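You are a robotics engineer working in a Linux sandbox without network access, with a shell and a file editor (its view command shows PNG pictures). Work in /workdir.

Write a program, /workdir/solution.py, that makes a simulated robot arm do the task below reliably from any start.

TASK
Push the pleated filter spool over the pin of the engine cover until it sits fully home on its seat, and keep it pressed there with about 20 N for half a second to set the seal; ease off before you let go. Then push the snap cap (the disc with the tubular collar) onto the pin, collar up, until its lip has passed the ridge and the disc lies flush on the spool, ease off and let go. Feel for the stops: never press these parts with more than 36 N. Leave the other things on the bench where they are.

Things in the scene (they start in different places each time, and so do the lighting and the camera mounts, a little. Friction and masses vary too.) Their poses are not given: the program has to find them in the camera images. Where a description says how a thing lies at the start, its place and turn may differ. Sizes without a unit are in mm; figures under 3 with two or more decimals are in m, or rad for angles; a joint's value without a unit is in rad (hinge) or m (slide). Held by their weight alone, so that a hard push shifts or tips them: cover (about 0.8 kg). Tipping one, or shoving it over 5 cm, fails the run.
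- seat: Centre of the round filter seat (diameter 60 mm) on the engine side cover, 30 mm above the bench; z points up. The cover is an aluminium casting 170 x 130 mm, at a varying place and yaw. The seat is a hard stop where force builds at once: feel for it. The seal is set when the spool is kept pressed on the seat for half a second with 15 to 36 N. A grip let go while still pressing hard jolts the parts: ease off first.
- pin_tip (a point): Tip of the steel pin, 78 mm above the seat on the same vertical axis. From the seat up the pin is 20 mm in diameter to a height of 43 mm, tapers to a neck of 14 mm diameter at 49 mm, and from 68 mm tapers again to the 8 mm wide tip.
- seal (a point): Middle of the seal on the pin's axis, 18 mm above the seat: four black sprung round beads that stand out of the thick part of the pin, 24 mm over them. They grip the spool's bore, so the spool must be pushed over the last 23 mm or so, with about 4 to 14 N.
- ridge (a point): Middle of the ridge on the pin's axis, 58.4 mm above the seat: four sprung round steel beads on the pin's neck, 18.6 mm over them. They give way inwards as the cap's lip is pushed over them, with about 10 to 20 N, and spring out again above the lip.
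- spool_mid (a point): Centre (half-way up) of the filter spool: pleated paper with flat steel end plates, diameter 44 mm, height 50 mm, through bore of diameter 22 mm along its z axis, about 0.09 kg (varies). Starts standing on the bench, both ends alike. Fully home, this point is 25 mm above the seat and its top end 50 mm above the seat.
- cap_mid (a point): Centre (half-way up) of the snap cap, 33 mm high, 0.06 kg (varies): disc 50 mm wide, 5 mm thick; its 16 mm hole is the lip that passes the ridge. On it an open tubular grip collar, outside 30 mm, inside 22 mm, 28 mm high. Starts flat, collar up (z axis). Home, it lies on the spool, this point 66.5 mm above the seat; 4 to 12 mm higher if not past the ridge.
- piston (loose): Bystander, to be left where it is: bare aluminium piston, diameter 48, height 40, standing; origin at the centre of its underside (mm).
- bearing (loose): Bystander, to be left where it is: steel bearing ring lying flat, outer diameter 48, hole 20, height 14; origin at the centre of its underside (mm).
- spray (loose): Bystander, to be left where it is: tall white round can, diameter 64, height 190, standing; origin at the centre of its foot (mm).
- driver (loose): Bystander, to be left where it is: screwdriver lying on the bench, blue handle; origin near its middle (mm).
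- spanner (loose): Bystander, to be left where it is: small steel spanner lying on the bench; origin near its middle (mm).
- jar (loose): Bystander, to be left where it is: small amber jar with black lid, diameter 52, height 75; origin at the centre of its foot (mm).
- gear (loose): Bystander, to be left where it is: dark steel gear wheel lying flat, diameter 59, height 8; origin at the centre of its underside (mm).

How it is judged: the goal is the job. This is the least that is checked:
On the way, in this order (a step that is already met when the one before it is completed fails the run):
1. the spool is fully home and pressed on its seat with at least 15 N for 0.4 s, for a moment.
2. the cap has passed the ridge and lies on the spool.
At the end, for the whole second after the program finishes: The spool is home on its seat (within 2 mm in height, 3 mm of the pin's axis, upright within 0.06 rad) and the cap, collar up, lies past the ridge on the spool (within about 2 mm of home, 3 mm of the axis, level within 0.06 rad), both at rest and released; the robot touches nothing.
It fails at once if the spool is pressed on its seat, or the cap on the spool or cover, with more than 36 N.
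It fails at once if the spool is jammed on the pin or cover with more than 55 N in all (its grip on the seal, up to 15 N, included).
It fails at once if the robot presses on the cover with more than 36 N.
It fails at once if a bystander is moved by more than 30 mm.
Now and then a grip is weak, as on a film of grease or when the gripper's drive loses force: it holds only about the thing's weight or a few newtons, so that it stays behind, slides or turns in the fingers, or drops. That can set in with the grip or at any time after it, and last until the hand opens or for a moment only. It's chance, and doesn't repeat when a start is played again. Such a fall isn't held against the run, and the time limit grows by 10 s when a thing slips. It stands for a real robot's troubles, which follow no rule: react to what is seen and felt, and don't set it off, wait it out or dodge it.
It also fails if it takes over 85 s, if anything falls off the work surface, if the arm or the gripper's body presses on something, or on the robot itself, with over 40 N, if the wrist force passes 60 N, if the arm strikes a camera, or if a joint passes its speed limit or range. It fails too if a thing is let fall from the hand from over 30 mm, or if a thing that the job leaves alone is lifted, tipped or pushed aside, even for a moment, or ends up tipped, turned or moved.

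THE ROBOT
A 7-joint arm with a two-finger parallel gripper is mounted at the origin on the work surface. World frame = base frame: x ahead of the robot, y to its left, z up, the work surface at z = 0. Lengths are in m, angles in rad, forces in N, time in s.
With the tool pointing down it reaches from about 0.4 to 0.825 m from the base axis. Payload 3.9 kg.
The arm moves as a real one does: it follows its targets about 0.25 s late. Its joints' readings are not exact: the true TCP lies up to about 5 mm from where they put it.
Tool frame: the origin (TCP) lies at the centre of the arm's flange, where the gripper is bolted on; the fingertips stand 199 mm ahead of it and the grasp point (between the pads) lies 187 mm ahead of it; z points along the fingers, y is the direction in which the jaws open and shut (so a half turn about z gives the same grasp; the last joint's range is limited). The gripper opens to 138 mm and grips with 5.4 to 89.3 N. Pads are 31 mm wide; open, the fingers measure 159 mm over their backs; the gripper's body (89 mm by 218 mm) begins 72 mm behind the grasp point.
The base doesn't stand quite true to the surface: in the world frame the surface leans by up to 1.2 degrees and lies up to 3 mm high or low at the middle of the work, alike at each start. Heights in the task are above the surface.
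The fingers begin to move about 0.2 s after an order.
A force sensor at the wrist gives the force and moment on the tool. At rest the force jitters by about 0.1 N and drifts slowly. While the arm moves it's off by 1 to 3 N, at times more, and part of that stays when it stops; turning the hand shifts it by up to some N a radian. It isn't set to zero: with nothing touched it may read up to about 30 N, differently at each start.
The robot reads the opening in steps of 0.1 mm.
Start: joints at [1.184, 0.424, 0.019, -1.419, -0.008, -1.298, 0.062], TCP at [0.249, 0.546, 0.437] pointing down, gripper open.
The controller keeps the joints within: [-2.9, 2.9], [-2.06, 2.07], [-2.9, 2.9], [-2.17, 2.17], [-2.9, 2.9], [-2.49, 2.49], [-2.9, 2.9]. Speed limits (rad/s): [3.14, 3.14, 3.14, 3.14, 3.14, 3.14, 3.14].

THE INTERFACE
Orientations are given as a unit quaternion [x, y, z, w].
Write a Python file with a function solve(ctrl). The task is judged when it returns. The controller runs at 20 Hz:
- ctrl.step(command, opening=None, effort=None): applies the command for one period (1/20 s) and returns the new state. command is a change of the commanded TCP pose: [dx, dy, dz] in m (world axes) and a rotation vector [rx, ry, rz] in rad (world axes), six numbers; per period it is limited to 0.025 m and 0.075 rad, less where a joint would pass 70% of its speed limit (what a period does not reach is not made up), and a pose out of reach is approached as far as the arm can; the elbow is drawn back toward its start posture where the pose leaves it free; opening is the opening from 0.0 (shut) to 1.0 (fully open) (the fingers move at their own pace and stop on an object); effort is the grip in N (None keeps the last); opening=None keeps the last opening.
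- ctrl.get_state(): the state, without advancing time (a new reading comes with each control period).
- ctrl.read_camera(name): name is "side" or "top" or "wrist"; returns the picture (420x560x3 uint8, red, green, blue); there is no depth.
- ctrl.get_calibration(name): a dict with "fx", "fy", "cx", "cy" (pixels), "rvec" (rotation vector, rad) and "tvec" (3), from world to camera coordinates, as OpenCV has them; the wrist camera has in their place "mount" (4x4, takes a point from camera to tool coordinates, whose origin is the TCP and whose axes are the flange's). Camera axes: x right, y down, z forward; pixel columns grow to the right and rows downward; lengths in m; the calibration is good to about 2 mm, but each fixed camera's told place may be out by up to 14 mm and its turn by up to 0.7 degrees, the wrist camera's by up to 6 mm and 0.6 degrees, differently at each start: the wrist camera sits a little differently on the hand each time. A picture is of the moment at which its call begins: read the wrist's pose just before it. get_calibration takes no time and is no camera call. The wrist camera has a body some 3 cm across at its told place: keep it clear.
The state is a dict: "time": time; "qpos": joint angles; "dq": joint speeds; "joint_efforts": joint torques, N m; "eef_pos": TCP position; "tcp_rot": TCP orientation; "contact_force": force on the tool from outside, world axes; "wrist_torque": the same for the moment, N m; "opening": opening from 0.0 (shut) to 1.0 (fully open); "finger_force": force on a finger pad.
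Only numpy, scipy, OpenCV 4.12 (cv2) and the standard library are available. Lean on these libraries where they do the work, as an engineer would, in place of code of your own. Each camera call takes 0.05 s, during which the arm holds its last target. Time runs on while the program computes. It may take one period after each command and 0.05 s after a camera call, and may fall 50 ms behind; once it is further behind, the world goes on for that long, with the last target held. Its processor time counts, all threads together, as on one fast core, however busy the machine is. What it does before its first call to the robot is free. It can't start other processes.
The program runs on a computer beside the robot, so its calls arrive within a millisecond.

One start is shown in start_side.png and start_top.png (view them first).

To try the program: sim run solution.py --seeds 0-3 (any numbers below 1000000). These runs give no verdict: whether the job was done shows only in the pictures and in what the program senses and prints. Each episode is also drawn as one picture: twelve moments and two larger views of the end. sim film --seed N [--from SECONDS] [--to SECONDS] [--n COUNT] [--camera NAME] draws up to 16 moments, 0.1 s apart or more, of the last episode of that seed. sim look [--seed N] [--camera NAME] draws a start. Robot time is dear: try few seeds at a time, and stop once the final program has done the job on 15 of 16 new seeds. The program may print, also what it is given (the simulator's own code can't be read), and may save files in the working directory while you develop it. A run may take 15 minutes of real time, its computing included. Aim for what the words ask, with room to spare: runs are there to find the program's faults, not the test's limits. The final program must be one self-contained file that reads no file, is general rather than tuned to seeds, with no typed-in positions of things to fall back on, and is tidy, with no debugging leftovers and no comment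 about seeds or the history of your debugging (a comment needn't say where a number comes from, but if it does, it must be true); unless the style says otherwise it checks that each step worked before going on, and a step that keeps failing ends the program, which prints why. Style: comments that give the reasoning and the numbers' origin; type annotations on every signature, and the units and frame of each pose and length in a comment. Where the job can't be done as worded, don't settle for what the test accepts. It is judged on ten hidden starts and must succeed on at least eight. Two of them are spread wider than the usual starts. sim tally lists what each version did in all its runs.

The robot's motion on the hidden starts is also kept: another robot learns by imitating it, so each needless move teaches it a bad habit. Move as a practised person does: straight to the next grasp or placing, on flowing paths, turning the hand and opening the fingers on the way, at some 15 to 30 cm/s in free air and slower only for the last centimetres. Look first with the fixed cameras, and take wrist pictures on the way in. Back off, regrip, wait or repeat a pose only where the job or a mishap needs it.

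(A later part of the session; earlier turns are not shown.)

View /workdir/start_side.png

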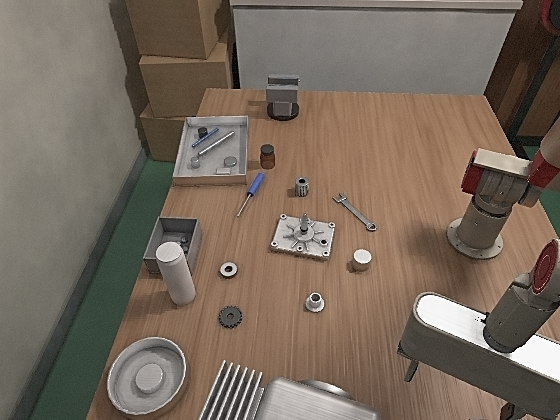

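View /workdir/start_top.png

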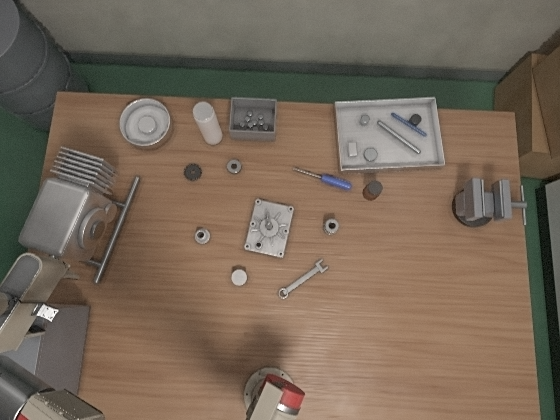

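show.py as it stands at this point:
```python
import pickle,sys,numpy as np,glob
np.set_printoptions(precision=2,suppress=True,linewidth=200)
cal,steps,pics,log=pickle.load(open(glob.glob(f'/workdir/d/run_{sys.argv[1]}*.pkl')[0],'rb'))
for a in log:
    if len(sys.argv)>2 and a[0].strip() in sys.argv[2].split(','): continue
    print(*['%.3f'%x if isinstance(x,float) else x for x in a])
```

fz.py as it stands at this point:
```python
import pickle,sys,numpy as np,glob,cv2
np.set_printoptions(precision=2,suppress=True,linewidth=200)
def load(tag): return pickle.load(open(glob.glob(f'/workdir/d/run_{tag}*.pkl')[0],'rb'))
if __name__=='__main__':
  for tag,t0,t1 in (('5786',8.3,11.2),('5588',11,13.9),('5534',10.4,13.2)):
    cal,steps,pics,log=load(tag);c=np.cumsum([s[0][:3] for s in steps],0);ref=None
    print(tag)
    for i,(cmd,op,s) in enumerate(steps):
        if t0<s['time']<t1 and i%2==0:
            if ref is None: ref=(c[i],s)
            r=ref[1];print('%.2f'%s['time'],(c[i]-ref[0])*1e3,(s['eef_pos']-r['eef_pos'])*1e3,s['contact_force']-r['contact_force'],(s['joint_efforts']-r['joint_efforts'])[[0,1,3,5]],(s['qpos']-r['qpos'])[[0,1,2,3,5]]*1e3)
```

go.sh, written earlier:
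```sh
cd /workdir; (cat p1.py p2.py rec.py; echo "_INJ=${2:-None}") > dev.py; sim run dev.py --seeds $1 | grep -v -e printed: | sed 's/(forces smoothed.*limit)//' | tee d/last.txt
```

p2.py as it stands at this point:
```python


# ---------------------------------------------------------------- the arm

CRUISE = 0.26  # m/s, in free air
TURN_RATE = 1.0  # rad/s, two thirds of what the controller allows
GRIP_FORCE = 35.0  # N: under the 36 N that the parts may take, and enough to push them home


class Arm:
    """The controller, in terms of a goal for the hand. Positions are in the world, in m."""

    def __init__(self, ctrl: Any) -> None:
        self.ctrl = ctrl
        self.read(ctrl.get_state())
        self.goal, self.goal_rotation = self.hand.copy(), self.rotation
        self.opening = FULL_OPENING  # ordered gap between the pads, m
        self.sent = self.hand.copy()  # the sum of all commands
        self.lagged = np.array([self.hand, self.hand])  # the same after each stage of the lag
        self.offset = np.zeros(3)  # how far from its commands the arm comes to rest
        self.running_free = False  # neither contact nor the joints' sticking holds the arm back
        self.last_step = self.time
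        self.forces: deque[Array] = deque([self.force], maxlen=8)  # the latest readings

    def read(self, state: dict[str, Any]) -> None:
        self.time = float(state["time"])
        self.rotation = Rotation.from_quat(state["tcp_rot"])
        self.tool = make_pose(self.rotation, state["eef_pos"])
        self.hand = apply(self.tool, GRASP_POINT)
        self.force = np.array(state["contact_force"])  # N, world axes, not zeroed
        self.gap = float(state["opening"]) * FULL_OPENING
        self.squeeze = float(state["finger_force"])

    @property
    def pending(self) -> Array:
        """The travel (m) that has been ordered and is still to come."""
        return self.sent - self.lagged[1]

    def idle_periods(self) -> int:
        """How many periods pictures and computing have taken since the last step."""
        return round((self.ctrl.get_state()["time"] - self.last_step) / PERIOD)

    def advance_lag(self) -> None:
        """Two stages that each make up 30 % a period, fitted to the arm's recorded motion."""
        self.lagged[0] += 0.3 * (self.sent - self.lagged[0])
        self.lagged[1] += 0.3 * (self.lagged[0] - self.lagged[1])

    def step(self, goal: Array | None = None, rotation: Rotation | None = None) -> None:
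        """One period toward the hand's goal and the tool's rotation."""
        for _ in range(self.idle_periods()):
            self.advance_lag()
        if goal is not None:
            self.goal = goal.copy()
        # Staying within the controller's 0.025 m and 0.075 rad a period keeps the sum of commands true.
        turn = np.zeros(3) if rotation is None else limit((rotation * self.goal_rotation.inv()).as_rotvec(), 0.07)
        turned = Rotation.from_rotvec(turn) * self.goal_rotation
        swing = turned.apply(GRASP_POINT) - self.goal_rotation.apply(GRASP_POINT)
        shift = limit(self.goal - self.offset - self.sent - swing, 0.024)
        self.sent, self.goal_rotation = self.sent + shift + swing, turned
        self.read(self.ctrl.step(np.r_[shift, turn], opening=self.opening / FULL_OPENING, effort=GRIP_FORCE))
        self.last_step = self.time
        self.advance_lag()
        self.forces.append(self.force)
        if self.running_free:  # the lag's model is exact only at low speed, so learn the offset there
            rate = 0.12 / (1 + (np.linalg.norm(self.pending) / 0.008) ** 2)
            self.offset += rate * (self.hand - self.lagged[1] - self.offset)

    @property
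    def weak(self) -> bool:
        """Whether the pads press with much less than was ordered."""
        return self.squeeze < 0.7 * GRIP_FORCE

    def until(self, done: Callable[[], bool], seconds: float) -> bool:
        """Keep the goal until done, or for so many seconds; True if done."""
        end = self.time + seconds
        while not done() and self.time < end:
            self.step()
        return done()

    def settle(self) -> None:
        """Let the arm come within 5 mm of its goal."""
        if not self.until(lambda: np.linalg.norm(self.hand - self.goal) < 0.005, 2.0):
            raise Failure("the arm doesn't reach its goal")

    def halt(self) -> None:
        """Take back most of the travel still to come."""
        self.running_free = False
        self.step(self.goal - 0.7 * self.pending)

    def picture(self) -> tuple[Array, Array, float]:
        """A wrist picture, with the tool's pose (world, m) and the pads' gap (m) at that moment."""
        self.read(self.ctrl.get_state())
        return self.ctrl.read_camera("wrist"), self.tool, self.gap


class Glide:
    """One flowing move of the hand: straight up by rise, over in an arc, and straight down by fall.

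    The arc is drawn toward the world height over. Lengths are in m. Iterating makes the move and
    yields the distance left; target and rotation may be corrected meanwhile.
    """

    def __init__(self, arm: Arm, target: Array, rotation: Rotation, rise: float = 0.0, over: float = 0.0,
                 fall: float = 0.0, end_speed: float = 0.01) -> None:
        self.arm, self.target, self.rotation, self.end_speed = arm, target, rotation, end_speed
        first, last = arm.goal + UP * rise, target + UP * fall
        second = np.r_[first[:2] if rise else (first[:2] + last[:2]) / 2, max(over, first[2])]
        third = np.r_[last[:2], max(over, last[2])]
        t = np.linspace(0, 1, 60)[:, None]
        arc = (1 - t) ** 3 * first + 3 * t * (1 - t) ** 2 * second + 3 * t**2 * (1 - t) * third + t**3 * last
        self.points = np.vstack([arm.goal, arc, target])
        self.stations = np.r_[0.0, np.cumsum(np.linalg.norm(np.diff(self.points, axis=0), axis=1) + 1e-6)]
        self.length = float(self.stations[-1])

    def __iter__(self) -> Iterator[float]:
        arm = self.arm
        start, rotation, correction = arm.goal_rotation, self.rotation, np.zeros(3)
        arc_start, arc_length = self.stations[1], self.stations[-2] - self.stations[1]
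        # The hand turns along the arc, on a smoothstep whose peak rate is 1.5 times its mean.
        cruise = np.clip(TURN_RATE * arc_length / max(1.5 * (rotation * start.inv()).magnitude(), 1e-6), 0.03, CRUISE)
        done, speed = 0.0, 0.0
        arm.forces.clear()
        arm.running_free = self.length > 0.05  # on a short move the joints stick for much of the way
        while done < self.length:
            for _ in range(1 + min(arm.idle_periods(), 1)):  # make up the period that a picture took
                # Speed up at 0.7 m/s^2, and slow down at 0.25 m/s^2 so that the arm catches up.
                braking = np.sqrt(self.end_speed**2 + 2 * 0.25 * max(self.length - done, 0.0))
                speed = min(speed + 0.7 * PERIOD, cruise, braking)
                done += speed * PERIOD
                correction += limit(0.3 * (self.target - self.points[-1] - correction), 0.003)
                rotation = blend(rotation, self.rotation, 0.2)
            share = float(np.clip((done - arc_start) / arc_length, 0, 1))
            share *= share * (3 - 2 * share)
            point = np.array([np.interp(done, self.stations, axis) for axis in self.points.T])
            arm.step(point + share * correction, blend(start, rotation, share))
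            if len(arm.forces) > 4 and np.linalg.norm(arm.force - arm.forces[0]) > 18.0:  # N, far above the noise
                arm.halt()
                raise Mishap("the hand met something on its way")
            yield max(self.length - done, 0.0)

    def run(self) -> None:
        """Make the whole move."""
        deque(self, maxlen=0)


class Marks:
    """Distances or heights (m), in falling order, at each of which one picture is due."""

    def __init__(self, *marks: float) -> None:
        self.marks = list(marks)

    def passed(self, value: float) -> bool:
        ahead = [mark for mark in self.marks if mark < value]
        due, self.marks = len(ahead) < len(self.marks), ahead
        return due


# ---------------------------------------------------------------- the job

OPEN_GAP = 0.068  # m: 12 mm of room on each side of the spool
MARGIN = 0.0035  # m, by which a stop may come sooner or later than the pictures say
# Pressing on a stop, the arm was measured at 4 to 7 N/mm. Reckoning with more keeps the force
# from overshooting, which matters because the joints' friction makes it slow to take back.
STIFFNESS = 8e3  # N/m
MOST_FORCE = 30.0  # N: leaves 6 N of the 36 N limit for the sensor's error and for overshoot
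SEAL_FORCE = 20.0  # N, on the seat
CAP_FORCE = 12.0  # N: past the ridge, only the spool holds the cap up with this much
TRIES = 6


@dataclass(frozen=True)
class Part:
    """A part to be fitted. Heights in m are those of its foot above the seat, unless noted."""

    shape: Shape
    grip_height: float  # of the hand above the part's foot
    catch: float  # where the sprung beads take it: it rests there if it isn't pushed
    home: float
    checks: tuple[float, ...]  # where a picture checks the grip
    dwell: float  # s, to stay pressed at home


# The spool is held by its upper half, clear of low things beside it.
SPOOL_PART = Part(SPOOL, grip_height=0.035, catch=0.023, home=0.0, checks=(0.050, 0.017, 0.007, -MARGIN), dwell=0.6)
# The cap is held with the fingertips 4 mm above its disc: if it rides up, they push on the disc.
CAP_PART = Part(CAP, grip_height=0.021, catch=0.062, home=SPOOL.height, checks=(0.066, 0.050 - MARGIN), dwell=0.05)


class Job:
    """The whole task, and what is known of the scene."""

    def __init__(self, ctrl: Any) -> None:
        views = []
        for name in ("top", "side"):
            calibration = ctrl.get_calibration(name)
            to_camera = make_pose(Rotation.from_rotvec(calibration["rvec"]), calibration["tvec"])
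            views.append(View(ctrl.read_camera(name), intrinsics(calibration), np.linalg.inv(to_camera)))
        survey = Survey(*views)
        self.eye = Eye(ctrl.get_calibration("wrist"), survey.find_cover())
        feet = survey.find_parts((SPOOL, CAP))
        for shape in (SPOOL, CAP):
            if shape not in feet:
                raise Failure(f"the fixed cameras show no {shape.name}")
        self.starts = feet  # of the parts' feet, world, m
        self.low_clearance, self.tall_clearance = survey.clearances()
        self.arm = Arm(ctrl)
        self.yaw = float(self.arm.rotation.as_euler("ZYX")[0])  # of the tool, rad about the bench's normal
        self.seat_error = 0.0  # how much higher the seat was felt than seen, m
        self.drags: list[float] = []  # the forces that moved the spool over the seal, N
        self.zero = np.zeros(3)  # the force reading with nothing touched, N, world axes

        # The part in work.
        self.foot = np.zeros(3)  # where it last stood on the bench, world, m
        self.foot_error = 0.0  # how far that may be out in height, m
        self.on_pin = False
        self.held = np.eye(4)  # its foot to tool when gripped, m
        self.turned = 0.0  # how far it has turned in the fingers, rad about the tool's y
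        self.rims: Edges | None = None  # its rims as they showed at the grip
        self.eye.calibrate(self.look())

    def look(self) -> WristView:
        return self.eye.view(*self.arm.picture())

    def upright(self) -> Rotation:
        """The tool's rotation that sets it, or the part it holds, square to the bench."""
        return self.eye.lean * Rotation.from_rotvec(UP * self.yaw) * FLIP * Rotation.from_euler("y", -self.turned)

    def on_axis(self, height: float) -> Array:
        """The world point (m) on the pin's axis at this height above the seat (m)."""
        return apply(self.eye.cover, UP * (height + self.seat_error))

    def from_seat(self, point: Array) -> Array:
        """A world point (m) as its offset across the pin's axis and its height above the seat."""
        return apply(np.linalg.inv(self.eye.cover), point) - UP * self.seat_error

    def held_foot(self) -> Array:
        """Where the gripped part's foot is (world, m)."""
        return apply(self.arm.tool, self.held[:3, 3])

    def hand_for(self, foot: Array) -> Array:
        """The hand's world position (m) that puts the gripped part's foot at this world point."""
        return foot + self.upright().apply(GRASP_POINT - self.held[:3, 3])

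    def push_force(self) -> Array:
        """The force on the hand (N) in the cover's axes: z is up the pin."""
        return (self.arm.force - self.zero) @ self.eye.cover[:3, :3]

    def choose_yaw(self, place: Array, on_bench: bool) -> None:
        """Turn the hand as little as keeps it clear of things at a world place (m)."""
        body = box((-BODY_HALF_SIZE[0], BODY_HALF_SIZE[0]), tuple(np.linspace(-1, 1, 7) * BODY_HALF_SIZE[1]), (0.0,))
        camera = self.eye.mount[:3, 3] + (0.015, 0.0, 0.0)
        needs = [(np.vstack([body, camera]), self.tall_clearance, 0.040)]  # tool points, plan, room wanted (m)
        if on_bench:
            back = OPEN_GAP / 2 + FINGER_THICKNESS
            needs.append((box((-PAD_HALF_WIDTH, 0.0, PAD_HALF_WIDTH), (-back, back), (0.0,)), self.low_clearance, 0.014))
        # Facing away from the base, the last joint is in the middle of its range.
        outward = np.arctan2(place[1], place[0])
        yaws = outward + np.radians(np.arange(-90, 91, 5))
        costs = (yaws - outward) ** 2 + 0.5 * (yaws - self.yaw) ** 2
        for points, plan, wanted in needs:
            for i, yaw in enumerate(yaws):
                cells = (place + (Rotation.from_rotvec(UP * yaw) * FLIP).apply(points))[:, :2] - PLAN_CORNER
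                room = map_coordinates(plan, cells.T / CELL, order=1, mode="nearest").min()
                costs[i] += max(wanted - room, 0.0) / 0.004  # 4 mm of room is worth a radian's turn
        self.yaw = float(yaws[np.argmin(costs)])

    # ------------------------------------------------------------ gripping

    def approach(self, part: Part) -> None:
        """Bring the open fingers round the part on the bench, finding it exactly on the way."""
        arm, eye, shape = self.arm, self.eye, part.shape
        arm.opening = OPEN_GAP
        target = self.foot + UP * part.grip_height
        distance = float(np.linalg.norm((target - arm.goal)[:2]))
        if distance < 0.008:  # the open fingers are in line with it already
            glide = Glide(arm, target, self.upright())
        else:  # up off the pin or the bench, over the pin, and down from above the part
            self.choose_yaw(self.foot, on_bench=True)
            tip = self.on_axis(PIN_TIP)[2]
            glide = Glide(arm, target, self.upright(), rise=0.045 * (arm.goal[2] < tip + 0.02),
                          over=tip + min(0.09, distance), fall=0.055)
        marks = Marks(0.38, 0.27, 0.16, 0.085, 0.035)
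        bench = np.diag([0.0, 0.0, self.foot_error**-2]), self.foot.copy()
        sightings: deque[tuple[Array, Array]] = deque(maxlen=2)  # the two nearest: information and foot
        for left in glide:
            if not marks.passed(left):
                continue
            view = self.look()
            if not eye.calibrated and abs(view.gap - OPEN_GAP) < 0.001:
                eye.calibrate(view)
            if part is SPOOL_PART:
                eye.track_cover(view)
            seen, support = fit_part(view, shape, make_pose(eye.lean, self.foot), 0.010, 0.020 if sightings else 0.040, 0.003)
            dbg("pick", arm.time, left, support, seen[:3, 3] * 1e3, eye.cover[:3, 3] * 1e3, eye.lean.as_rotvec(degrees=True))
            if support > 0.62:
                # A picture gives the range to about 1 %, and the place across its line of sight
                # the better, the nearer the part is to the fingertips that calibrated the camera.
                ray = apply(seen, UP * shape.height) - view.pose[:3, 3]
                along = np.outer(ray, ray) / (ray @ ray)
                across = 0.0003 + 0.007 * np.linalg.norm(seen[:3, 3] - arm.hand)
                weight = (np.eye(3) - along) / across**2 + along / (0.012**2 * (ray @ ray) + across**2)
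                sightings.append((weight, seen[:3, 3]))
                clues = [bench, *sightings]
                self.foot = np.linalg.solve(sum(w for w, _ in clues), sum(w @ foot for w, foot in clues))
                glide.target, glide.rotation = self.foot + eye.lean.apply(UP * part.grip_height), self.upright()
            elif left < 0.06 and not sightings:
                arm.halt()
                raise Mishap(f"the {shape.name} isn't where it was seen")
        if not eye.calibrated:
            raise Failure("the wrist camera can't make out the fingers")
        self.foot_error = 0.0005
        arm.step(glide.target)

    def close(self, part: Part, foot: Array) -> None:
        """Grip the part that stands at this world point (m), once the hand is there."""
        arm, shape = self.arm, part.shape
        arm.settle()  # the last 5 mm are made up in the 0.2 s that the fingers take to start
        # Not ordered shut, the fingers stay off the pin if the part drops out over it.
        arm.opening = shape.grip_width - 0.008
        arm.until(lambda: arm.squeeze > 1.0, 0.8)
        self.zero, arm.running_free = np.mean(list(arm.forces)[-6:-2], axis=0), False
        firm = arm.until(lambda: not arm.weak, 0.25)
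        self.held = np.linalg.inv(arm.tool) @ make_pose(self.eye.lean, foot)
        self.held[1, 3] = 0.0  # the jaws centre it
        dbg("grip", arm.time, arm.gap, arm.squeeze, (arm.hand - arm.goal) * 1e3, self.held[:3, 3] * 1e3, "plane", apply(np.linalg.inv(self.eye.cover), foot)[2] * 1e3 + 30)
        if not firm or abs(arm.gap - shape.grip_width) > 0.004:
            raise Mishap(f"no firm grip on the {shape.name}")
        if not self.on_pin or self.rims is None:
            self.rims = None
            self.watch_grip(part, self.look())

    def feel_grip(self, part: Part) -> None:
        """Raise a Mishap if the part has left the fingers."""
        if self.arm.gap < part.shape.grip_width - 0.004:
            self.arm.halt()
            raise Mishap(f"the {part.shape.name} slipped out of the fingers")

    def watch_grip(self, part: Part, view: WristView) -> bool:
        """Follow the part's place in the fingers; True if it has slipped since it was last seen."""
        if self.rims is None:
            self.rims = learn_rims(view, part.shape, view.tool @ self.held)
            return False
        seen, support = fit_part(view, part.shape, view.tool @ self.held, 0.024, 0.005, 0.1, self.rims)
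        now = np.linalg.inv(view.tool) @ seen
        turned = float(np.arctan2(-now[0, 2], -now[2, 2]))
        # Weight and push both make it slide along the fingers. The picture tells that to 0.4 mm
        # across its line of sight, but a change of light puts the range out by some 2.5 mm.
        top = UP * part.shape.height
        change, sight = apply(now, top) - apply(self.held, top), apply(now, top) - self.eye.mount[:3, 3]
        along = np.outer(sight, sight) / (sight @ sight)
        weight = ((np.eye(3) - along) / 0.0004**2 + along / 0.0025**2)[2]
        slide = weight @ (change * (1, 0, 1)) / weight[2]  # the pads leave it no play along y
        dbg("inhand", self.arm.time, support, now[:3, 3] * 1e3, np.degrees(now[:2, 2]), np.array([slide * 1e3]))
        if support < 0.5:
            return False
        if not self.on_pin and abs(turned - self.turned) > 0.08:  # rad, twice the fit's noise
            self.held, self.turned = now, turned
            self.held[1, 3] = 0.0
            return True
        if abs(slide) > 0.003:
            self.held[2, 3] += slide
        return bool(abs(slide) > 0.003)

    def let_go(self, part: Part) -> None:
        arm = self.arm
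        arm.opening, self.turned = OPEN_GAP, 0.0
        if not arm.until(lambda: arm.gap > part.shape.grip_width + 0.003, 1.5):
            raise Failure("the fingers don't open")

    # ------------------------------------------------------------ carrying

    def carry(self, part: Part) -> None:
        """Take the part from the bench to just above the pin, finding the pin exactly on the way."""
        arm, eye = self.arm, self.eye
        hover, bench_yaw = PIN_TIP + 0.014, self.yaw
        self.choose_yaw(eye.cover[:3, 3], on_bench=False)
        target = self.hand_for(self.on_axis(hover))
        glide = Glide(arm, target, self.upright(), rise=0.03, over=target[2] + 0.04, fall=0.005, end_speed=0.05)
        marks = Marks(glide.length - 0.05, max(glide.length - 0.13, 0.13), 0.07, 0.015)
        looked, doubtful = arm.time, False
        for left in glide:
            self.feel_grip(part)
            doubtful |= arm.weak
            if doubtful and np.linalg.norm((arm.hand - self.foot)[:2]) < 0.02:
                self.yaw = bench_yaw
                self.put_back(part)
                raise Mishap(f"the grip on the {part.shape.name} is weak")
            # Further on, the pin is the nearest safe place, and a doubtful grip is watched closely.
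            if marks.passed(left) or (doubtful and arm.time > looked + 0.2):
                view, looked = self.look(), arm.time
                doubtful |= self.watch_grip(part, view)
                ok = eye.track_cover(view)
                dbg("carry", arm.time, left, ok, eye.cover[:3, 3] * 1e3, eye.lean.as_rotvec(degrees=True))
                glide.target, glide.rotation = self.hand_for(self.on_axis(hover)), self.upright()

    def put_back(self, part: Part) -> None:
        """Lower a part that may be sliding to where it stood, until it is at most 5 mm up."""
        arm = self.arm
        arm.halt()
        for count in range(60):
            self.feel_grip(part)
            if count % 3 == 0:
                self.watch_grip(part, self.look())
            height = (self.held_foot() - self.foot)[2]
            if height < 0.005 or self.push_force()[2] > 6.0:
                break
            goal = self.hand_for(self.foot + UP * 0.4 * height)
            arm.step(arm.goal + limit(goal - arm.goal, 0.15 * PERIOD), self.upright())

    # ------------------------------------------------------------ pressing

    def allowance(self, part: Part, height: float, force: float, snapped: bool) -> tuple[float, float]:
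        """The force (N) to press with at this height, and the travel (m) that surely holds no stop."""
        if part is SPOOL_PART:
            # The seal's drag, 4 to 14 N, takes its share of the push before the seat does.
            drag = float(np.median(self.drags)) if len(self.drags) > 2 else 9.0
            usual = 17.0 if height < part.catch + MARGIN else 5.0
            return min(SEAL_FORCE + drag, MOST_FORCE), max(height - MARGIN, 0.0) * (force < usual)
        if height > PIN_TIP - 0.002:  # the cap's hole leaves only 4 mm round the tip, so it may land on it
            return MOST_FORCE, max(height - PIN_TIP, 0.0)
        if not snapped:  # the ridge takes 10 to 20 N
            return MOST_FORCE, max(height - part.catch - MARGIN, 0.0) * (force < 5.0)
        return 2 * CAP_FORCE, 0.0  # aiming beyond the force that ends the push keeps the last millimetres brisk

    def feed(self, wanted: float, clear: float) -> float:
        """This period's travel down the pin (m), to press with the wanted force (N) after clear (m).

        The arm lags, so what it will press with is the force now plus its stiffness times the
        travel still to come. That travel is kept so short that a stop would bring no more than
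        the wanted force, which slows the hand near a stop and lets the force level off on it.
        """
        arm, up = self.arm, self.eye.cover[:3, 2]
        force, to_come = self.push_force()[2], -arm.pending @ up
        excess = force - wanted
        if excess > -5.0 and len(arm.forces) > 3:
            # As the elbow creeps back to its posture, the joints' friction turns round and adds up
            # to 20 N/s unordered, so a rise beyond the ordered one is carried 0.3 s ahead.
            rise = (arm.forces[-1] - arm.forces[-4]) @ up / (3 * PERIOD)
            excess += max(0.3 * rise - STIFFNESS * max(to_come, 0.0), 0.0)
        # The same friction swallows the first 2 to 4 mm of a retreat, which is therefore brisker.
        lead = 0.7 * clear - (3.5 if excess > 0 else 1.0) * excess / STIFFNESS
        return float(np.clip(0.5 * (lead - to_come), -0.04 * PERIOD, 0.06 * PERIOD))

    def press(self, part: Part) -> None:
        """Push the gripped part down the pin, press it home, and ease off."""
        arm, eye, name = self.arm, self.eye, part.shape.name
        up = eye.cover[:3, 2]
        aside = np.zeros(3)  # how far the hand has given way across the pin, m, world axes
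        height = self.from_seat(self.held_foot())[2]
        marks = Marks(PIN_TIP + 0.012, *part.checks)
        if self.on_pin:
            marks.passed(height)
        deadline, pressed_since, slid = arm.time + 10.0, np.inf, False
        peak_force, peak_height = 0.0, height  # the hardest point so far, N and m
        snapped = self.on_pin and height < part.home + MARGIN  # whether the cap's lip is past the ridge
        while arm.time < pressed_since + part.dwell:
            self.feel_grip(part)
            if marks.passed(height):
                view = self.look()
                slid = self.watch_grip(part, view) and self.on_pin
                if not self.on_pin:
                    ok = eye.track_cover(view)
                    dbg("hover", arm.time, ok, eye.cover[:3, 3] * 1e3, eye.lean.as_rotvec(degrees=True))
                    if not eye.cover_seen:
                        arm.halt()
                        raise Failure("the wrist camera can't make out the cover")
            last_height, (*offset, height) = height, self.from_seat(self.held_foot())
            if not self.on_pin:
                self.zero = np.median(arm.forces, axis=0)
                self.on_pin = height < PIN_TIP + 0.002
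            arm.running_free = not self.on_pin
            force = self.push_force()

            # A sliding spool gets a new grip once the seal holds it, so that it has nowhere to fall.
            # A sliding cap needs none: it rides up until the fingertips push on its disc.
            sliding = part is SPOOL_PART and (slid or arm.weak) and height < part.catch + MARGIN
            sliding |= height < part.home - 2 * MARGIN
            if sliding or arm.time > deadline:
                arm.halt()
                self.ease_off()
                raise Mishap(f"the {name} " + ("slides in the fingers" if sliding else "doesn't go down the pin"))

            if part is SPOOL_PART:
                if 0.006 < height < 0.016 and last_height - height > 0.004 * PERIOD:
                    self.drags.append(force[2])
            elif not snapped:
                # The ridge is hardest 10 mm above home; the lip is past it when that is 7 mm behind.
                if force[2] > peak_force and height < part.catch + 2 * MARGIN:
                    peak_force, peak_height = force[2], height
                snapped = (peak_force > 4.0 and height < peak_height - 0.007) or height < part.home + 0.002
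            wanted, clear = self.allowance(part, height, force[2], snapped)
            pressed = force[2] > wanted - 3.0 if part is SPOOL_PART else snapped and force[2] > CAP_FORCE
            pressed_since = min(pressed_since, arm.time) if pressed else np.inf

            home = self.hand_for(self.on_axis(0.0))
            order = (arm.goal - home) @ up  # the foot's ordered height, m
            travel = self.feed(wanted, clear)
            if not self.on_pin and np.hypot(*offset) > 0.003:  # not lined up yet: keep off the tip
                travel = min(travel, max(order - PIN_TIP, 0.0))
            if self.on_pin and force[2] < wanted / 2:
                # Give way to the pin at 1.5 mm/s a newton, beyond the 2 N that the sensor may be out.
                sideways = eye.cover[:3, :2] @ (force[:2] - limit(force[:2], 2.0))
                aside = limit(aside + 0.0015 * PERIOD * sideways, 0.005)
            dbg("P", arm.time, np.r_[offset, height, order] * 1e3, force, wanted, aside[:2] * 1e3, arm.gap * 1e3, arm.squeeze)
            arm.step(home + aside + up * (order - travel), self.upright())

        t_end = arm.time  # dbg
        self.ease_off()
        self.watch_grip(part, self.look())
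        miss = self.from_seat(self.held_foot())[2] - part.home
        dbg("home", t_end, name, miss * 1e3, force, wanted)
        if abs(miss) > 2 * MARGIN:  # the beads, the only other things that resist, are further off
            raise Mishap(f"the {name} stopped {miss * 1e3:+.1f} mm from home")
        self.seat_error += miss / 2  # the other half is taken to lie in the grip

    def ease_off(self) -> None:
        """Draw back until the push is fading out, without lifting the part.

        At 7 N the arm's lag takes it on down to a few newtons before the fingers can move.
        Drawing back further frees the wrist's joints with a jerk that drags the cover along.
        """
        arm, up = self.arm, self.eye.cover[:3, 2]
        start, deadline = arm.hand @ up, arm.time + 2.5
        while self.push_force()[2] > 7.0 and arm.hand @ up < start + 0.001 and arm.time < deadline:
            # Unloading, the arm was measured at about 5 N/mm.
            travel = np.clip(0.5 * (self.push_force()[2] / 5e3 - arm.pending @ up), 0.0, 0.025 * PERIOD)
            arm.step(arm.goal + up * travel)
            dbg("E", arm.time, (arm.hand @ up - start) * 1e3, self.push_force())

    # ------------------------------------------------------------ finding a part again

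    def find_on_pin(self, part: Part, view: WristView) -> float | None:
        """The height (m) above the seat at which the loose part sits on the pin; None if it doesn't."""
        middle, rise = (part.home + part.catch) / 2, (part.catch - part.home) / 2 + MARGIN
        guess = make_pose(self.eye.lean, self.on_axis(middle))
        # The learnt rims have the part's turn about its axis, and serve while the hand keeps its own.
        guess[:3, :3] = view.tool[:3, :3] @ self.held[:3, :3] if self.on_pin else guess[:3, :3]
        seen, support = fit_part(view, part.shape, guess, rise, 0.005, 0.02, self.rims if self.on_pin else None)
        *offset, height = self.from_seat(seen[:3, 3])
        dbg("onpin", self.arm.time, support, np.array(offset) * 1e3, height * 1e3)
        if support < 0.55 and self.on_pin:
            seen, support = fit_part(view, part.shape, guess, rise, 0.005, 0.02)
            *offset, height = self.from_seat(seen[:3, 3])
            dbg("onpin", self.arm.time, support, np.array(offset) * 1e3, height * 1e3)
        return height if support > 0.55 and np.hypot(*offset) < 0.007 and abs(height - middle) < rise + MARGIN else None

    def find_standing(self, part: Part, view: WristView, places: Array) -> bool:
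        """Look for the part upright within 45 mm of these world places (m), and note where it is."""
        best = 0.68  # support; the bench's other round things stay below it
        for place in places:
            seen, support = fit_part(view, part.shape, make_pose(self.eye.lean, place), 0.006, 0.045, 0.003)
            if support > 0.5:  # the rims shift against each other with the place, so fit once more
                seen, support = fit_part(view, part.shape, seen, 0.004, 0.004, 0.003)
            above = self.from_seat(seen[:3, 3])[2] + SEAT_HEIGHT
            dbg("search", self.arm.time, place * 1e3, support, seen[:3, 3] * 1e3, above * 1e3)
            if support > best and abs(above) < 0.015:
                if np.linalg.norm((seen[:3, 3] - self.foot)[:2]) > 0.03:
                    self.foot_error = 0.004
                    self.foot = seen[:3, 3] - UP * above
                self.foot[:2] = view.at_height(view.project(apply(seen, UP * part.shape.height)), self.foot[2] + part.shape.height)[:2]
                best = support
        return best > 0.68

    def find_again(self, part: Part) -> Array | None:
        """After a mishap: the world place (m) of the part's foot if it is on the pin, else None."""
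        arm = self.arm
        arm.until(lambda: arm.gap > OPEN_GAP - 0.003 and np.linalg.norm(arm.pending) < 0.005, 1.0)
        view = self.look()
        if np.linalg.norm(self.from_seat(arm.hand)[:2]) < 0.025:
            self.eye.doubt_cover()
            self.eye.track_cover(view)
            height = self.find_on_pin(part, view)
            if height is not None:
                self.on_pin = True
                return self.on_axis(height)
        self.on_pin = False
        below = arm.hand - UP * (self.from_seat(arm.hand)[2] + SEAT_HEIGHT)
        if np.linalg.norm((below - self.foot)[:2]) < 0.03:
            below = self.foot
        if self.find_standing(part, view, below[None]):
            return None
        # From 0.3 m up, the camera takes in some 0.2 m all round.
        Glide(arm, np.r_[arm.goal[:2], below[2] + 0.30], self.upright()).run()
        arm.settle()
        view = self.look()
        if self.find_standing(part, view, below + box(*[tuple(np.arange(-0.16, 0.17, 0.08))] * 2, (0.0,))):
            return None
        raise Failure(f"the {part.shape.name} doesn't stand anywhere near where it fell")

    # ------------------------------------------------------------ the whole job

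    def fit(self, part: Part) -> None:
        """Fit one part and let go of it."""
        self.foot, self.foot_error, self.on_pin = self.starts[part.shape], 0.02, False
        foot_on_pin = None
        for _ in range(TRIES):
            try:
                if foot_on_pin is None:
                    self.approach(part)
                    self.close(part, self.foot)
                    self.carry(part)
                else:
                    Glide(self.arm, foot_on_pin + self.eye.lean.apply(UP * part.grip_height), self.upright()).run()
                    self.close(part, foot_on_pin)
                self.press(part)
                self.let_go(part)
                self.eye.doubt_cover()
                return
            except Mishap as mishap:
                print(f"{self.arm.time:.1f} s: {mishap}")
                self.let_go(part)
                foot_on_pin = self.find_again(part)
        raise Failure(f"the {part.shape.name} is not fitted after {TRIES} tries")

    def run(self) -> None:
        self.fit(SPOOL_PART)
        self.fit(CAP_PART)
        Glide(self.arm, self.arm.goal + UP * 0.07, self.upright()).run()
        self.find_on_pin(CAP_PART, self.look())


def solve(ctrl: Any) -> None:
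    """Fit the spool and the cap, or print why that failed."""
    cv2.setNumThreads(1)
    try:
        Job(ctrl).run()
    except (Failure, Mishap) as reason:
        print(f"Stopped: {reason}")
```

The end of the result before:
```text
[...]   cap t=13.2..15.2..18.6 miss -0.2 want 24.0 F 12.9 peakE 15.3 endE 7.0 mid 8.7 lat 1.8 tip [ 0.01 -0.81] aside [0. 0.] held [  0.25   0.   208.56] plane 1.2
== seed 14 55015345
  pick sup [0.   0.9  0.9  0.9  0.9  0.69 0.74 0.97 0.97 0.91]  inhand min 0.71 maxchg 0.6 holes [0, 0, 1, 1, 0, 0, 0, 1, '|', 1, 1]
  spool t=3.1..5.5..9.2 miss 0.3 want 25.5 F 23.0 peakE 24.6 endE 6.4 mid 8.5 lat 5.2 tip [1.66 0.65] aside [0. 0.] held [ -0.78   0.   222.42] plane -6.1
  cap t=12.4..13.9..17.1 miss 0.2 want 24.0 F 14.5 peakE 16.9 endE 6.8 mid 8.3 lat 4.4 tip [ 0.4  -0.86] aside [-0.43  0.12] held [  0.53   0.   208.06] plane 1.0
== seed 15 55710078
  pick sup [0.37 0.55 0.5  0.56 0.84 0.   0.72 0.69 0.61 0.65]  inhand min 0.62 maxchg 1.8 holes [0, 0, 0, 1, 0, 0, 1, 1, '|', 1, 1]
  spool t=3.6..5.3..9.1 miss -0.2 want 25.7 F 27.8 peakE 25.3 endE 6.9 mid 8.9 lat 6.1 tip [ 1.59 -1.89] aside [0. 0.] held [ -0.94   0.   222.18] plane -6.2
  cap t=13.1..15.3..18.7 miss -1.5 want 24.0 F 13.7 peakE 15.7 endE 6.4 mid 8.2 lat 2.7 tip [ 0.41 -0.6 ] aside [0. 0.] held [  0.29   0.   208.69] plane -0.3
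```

```bash
cd /workdir; python3 show.py 5560 P,E; python3 show.py 5571 P,E | grep -v -e inhand -e carry; python3 - <<'E'
from fz import *
t=[]
for tag in ('5560','5571'):
  cal,steps,pics,log=load(tag)
  for a in log:
    if a[0]=='pick' and a[3]>0:
      n,s,im=min(pics,key=lambda p:abs(p[1]['time']-a[1]));x=im[:330,:,::-1].copy();cv2.putText(x,'%s %.2f %.2f'%(tag,a[1],a[3]),(5,20),0,.7,(0,255,0),2);t.append(x)
t=t[:16]+[t[0]*0]*(16-len(t));cv2.imwrite('d/a.png',np.vstack([np.hstack(t[i:i+4]) for i in range(0,16,4)]))
E
```

View /workdir/d/a.png

```text
pick 0.483 0.351 0.000 [384.39 377.69   0.  ] [484.  96.  30.] [0. 0. 0.]
pick 0.883 0.268 0.477 [399.12 382.53  -2.82] [484.  96.  30.] [0. 0. 0.]
pick 1.333 0.151 0.634 [399.61 383.05  -1.29] [484.  96.  30.] [0. 0. 0.]
pick 1.633 0.079 0.689 [399.87 382.48  -6.87] [484.  96.  30.] [0. 0. 0.]
pick 1.933 0.029 0.838 [399.   383.74  -6.69] [484.  96.  30.] [0. 0. 0.]
grip 2.933 0.043 35.073 [0.46 0.27 0.4 ] [ -0.65   0.   222.4 ] plane -6.494
inhand 3.333 0.978 [ -0.47   0.18 222.35] [0.06 0.1 ] [0.]
carry 3.333 0.336 False [484.  96.  30.] [0. 0. 0.]
inhand 3.633 0.935 [  0.27  -0.46 222.01] [-0.63  0.83] [-0.06]
carry 3.633 0.258 False [484.  96.  30.] [0. 0. 0.]
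inhand 4.133 0.935 [  0.38  -0.16 221.96] [-0.66  0.62] [0.04]
carry 4.133 0.128 True [501.05  98.68  32.53] [-1.79  0.32  0.  ]
inhand 4.383 0.946 [  0.7   -0.22 225.77] [-1.2   0.77] [3.59]
carry 4.383 0.070 True [501.12  97.88  28.51] [-1.93 -0.58  0.  ]
inhand 4.633 0.870 [  0.7   -0.39 225.66] [-1.19  0.96] [-0.09]
carry 4.633 0.028 True [501.4   98.67  28.18] [-1.73 -0.55  0.  ]
inhand 4.783 0.870 [  0.31  -0.87 225.88] [-0.84  1.56] [-0.04]
carry 4.783 0.011 True [501.02  99.25  28.11] [-1.66 -0.5   0.  ]
inhand 5.333 0.837 [  0.62  -0.13 225.86] [-1.19  0.66] [-0.05]
hover 5.333 True [500.6  100.51  27.58] [-1.55 -0.42  0.  ]
inhand 6.033 0.913 [  0.44  -0.45 225.84] [-0.99  1.01] [-0.09]
inhand 6.633 0.848 [ -1.83   0.03 226.09] [1.37 0.49] [-0.23]
inhand 6.883 0.837 [ -1.33  -0.34 225.79] [0.94 0.91] [-0.29]
inhand 8.733 0.793 [ -1.57  -0.18 225.81] [1.17 0.7 ] [-0.36]
home 8.333 spool 2.354 [-2.69 -2.07 21.8 ] 24.430
pick 9.983 0.378 0.000 [ 411.38 -315.2     0.  ] [500.6  100.51  27.58] [-1.55 -0.42  0.  ]
pick 10.433 0.261 0.556 [ 423.53 -313.59   10.35] [500.6  100.51  27.58] [-1.55 -0.42  0.  ]
pick 10.833 0.157 0.600 [ 424.87 -312.52    7.74] [500.6  100.51  27.58] [-1.55 -0.42  0.  ]
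pick 11.133 0.084 0.591 [ 425.08 -312.73    7.52] [500.6  100.51  27.58] [-1.55 -0.42  0.  ]
pick 11.433 0.032 0.856 [ 425.67 -311.68    4.97] [500.6  100.51  27.58] [-1.55 -0.42  0.  ]
grip 12.433 0.029 35.157 [-0.96  0.46  0.12] [  0.99   0.   208.14] plane -3.335
inhand 12.833 0.927 [  1.1   -0.69 208.06] [0.02 1.24] [-0.02]
carry 12.833 0.441 False [500.6  100.51  27.58] [-1.55 -0.42  0.  ]
inhand 13.133 0.927 [  2.9   -0.14 206.77] [-2.15  0.25] [-0.22]
carry 13.133 0.363 False [500.6  100.51  27.58] [-1.55 -0.42  0.  ]
inhand 14.333 0.844 [  2.84   0.08 206.82] [-2.3 -0.1] [-0.43]
carry 14.333 0.061 True [499.98 102.74  27.93] [-1.61 -0.37  0.  ]
inhand 14.683 0.781 [  2.82   0.17 206.9 ] [-2.49 -0.22] [-0.6]
carry 14.683 0.011 True [499.93 102.31  27.77] [-1.56 -0.29  0.  ]
inhand 15.233 0.646 [  3.06  -0.04 205.67] [-2.1   0.01] [-0.95]
hover 15.233 True [499.71 100.65  27.75] [-1.5  -0.27  0.  ]
inhand 16.283 0.667 [  3.43  -0.44 205.13] [-2.34  0.7 ] [-1.04]
inhand 19.383 0.750 [  2.77   0.03 205.72] [-1.73 -0.04] [-1.05]
home 18.233 cap -2.290 [-2.1  -1.29 12.23] 24.000
onpin 20.433 0.781 [-1.48 -2.42] 48.450
pick 1.167 0.367 0.369 [551.99 276.97   6.78] [556.  60.  30.] [0. 0. 0.]
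pick 1.567 0.263 0.545 [557.95 269.53  -6.01] [556.  60.  30.] [0. 0. 0.]
pick 1.967 0.159 0.500 [559.59 269.09  -2.51] [556.  60.  30.] [0. 0. 0.]
pick 2.317 0.075 0.558 [561.02 268.18  -9.78] [556.  60.  30.] [0. 0. 0.]
pick 2.567 0.033 0.837 [558.62 271.24  -6.31] [556.  60.  30.] [0. 0. 0.]
grip 3.567 0.043 35.082 [0.78 0.36 0.18] [ -0.94   0.   222.18] plane -6.163
hover 5.667 True [553.43  58.16  28.69] [-0.96  0.7   0.  ]
home 9.117 spool -0.205 [-4.73 -1.84 27.75] 25.740
pick 10.667 0.373 0.000 [ 536.14 -275.28    0.  ] [553.43  58.16  28.69] [-0.96  0.7   0.  ]
pick 11.067 0.269 0.719 [ 534.06 -280.34    3.94] [553.43  58.16  28.69] [-0.96  0.7   0.  ]
pick 11.517 0.152 0.689 [ 534.67 -278.94    4.23] [553.43  58.16  28.69] [-0.96  0.7   0.  ]
pick 11.817 0.080 0.610 [ 535.54 -278.61    5.06] [553.43  58.16  28.69] [-0.96  0.7   0.  ]
pick 12.117 0.029 0.650 [ 536.39 -278.03    4.03] [553.43  58.16  28.69] [-0.96  0.7   0.  ]
grip 13.117 0.030 35.055 [-0.33  0.14  0.69] [  0.29   0.   208.69] plane -0.256
hover 15.617 True [551.43  59.71  28.97] [-0.92  0.45  0.  ]
home 18.717 cap -1.505 [-1.54 -0.97 13.69] 24.000
onpin 21.017 0.904 [-4.6 -1.6] 50.589
```

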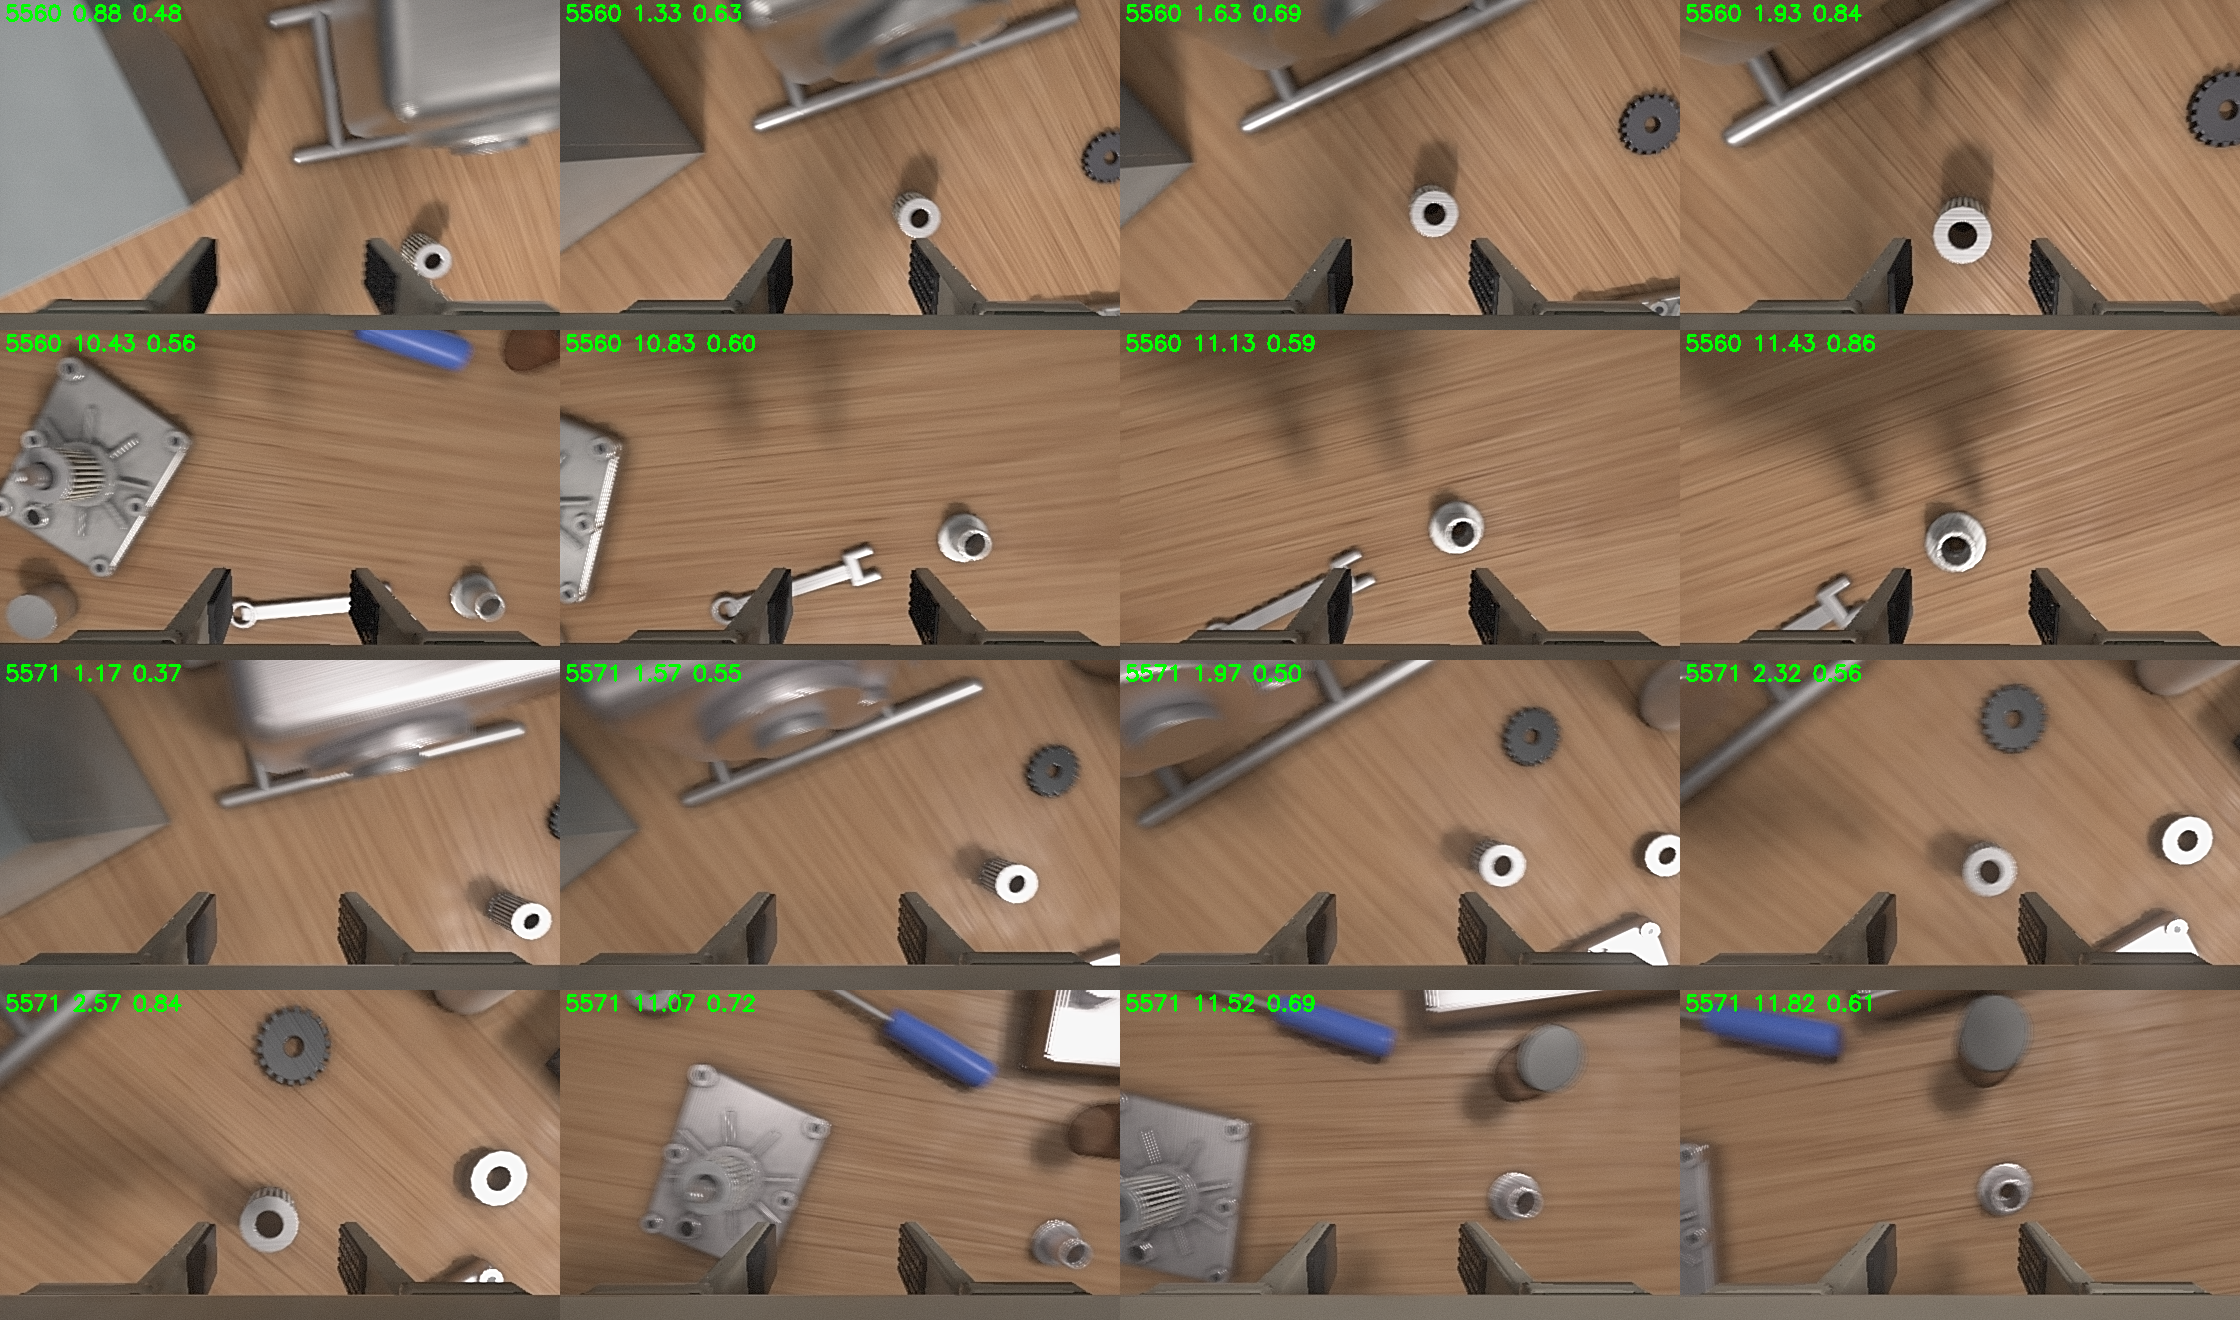

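```bash
cd /workdir; python3 - <<'E'
s=open('p2.py').read()
s=s.replace("            if support > 0.62:\n","            if support > 0.5:  # motion blur takes a true fit down to about this\n")
s=s.replace('''        self.find_on_pin(CAP_PART, self.look())
''','''        view = self.look()
        self.eye.track_cover(view)
        height = self.find_on_pin(CAP_PART, view)
        if height is None or height > CAP_PART.home + 2 * MARGIN:
            raise Failure("the cap was felt to go home, but the last picture doesn't show it there")
''')
open('p2.py','w').write(s)
E
bash go.sh 16-21 '{"spool":[0.7,0.9,1.1,1.3],"cap":[1.2,0.7,1.0]}'
```

```text
seed 16: ran (22.94 s, 0.39 s of it while the program computed)
  peaks : {'wrist_N': 24.82, 'joint_speed': 0.35}
    6.0 s: the spool slipped out of the fingers
    19.8 s: the cap slipped out of the fingers
    Stopped: the cap doesn't stand anywhere near where it fell
    tag 56650129
seed 17: ran (8.0 s, 0.35 s of it while the program computed)
  peaks : {'wrist_N': 4.66, 'joint_speed': 0.21}
    5.0 s: the spool slipped out of the fingers
    Stopped: the spool doesn't stand anywhere near where it fell
    tag 55026049
seed 18: ran (8.03 s, 0.38 s of it while the program computed)
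  peaks : {'wrist_N': 5.35, 'joint_speed': 0.17}
    5.0 s: the spool slipped out of the fingers
    Stopped: the spool doesn't stand anywhere near where it fell
    tag 54979460
seed 19: ran (33.74 s, 0.39 s of it while the program computed)
  peaks : {'wrist_N': 24.99, 'joint_speed': 0.19}
    4.7 s: the spool slipped out of the fingers
    8.8 s: the grip on the spool is weak
    20.8 s: the cap slipped out of the fingers
    tag 58891456
seed 20: stopped at 9.80 s: the force at the wrist passed 60 N (9.8 s, 0.36 s of it while the program computed)
  peaks : {'wrist_N': 60.13, 'joint_speed': 0.32}
    5.5 s: the spool slipped out of the fingers
    tag 55838094
seed 21: ran (7.82 s, 0.33 s of it while the program computed)
  peaks : {'wrist_N': 7.14, 'joint_speed': 0.27}
    4.8 s: the spool slipped out of the fingers
    Stopped: the spool doesn't stand anywhere near where it fell
    tag 58758329
seed 16 drawn, picture: /workdir/pics/film_57_16.png
seed 17 drawn, picture: /workdir/pics/film_57_17.png
seed 18 drawn, picture: /workdir/pics/film_57_18.png
seed 19 drawn, picture: /workdir/pics/film_57_19.png
seed 20 drawn, picture: /workdir/pics/film_57_20.png
seed 21 drawn, picture: /workdir/pics/film_57_21.png
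6 run
```

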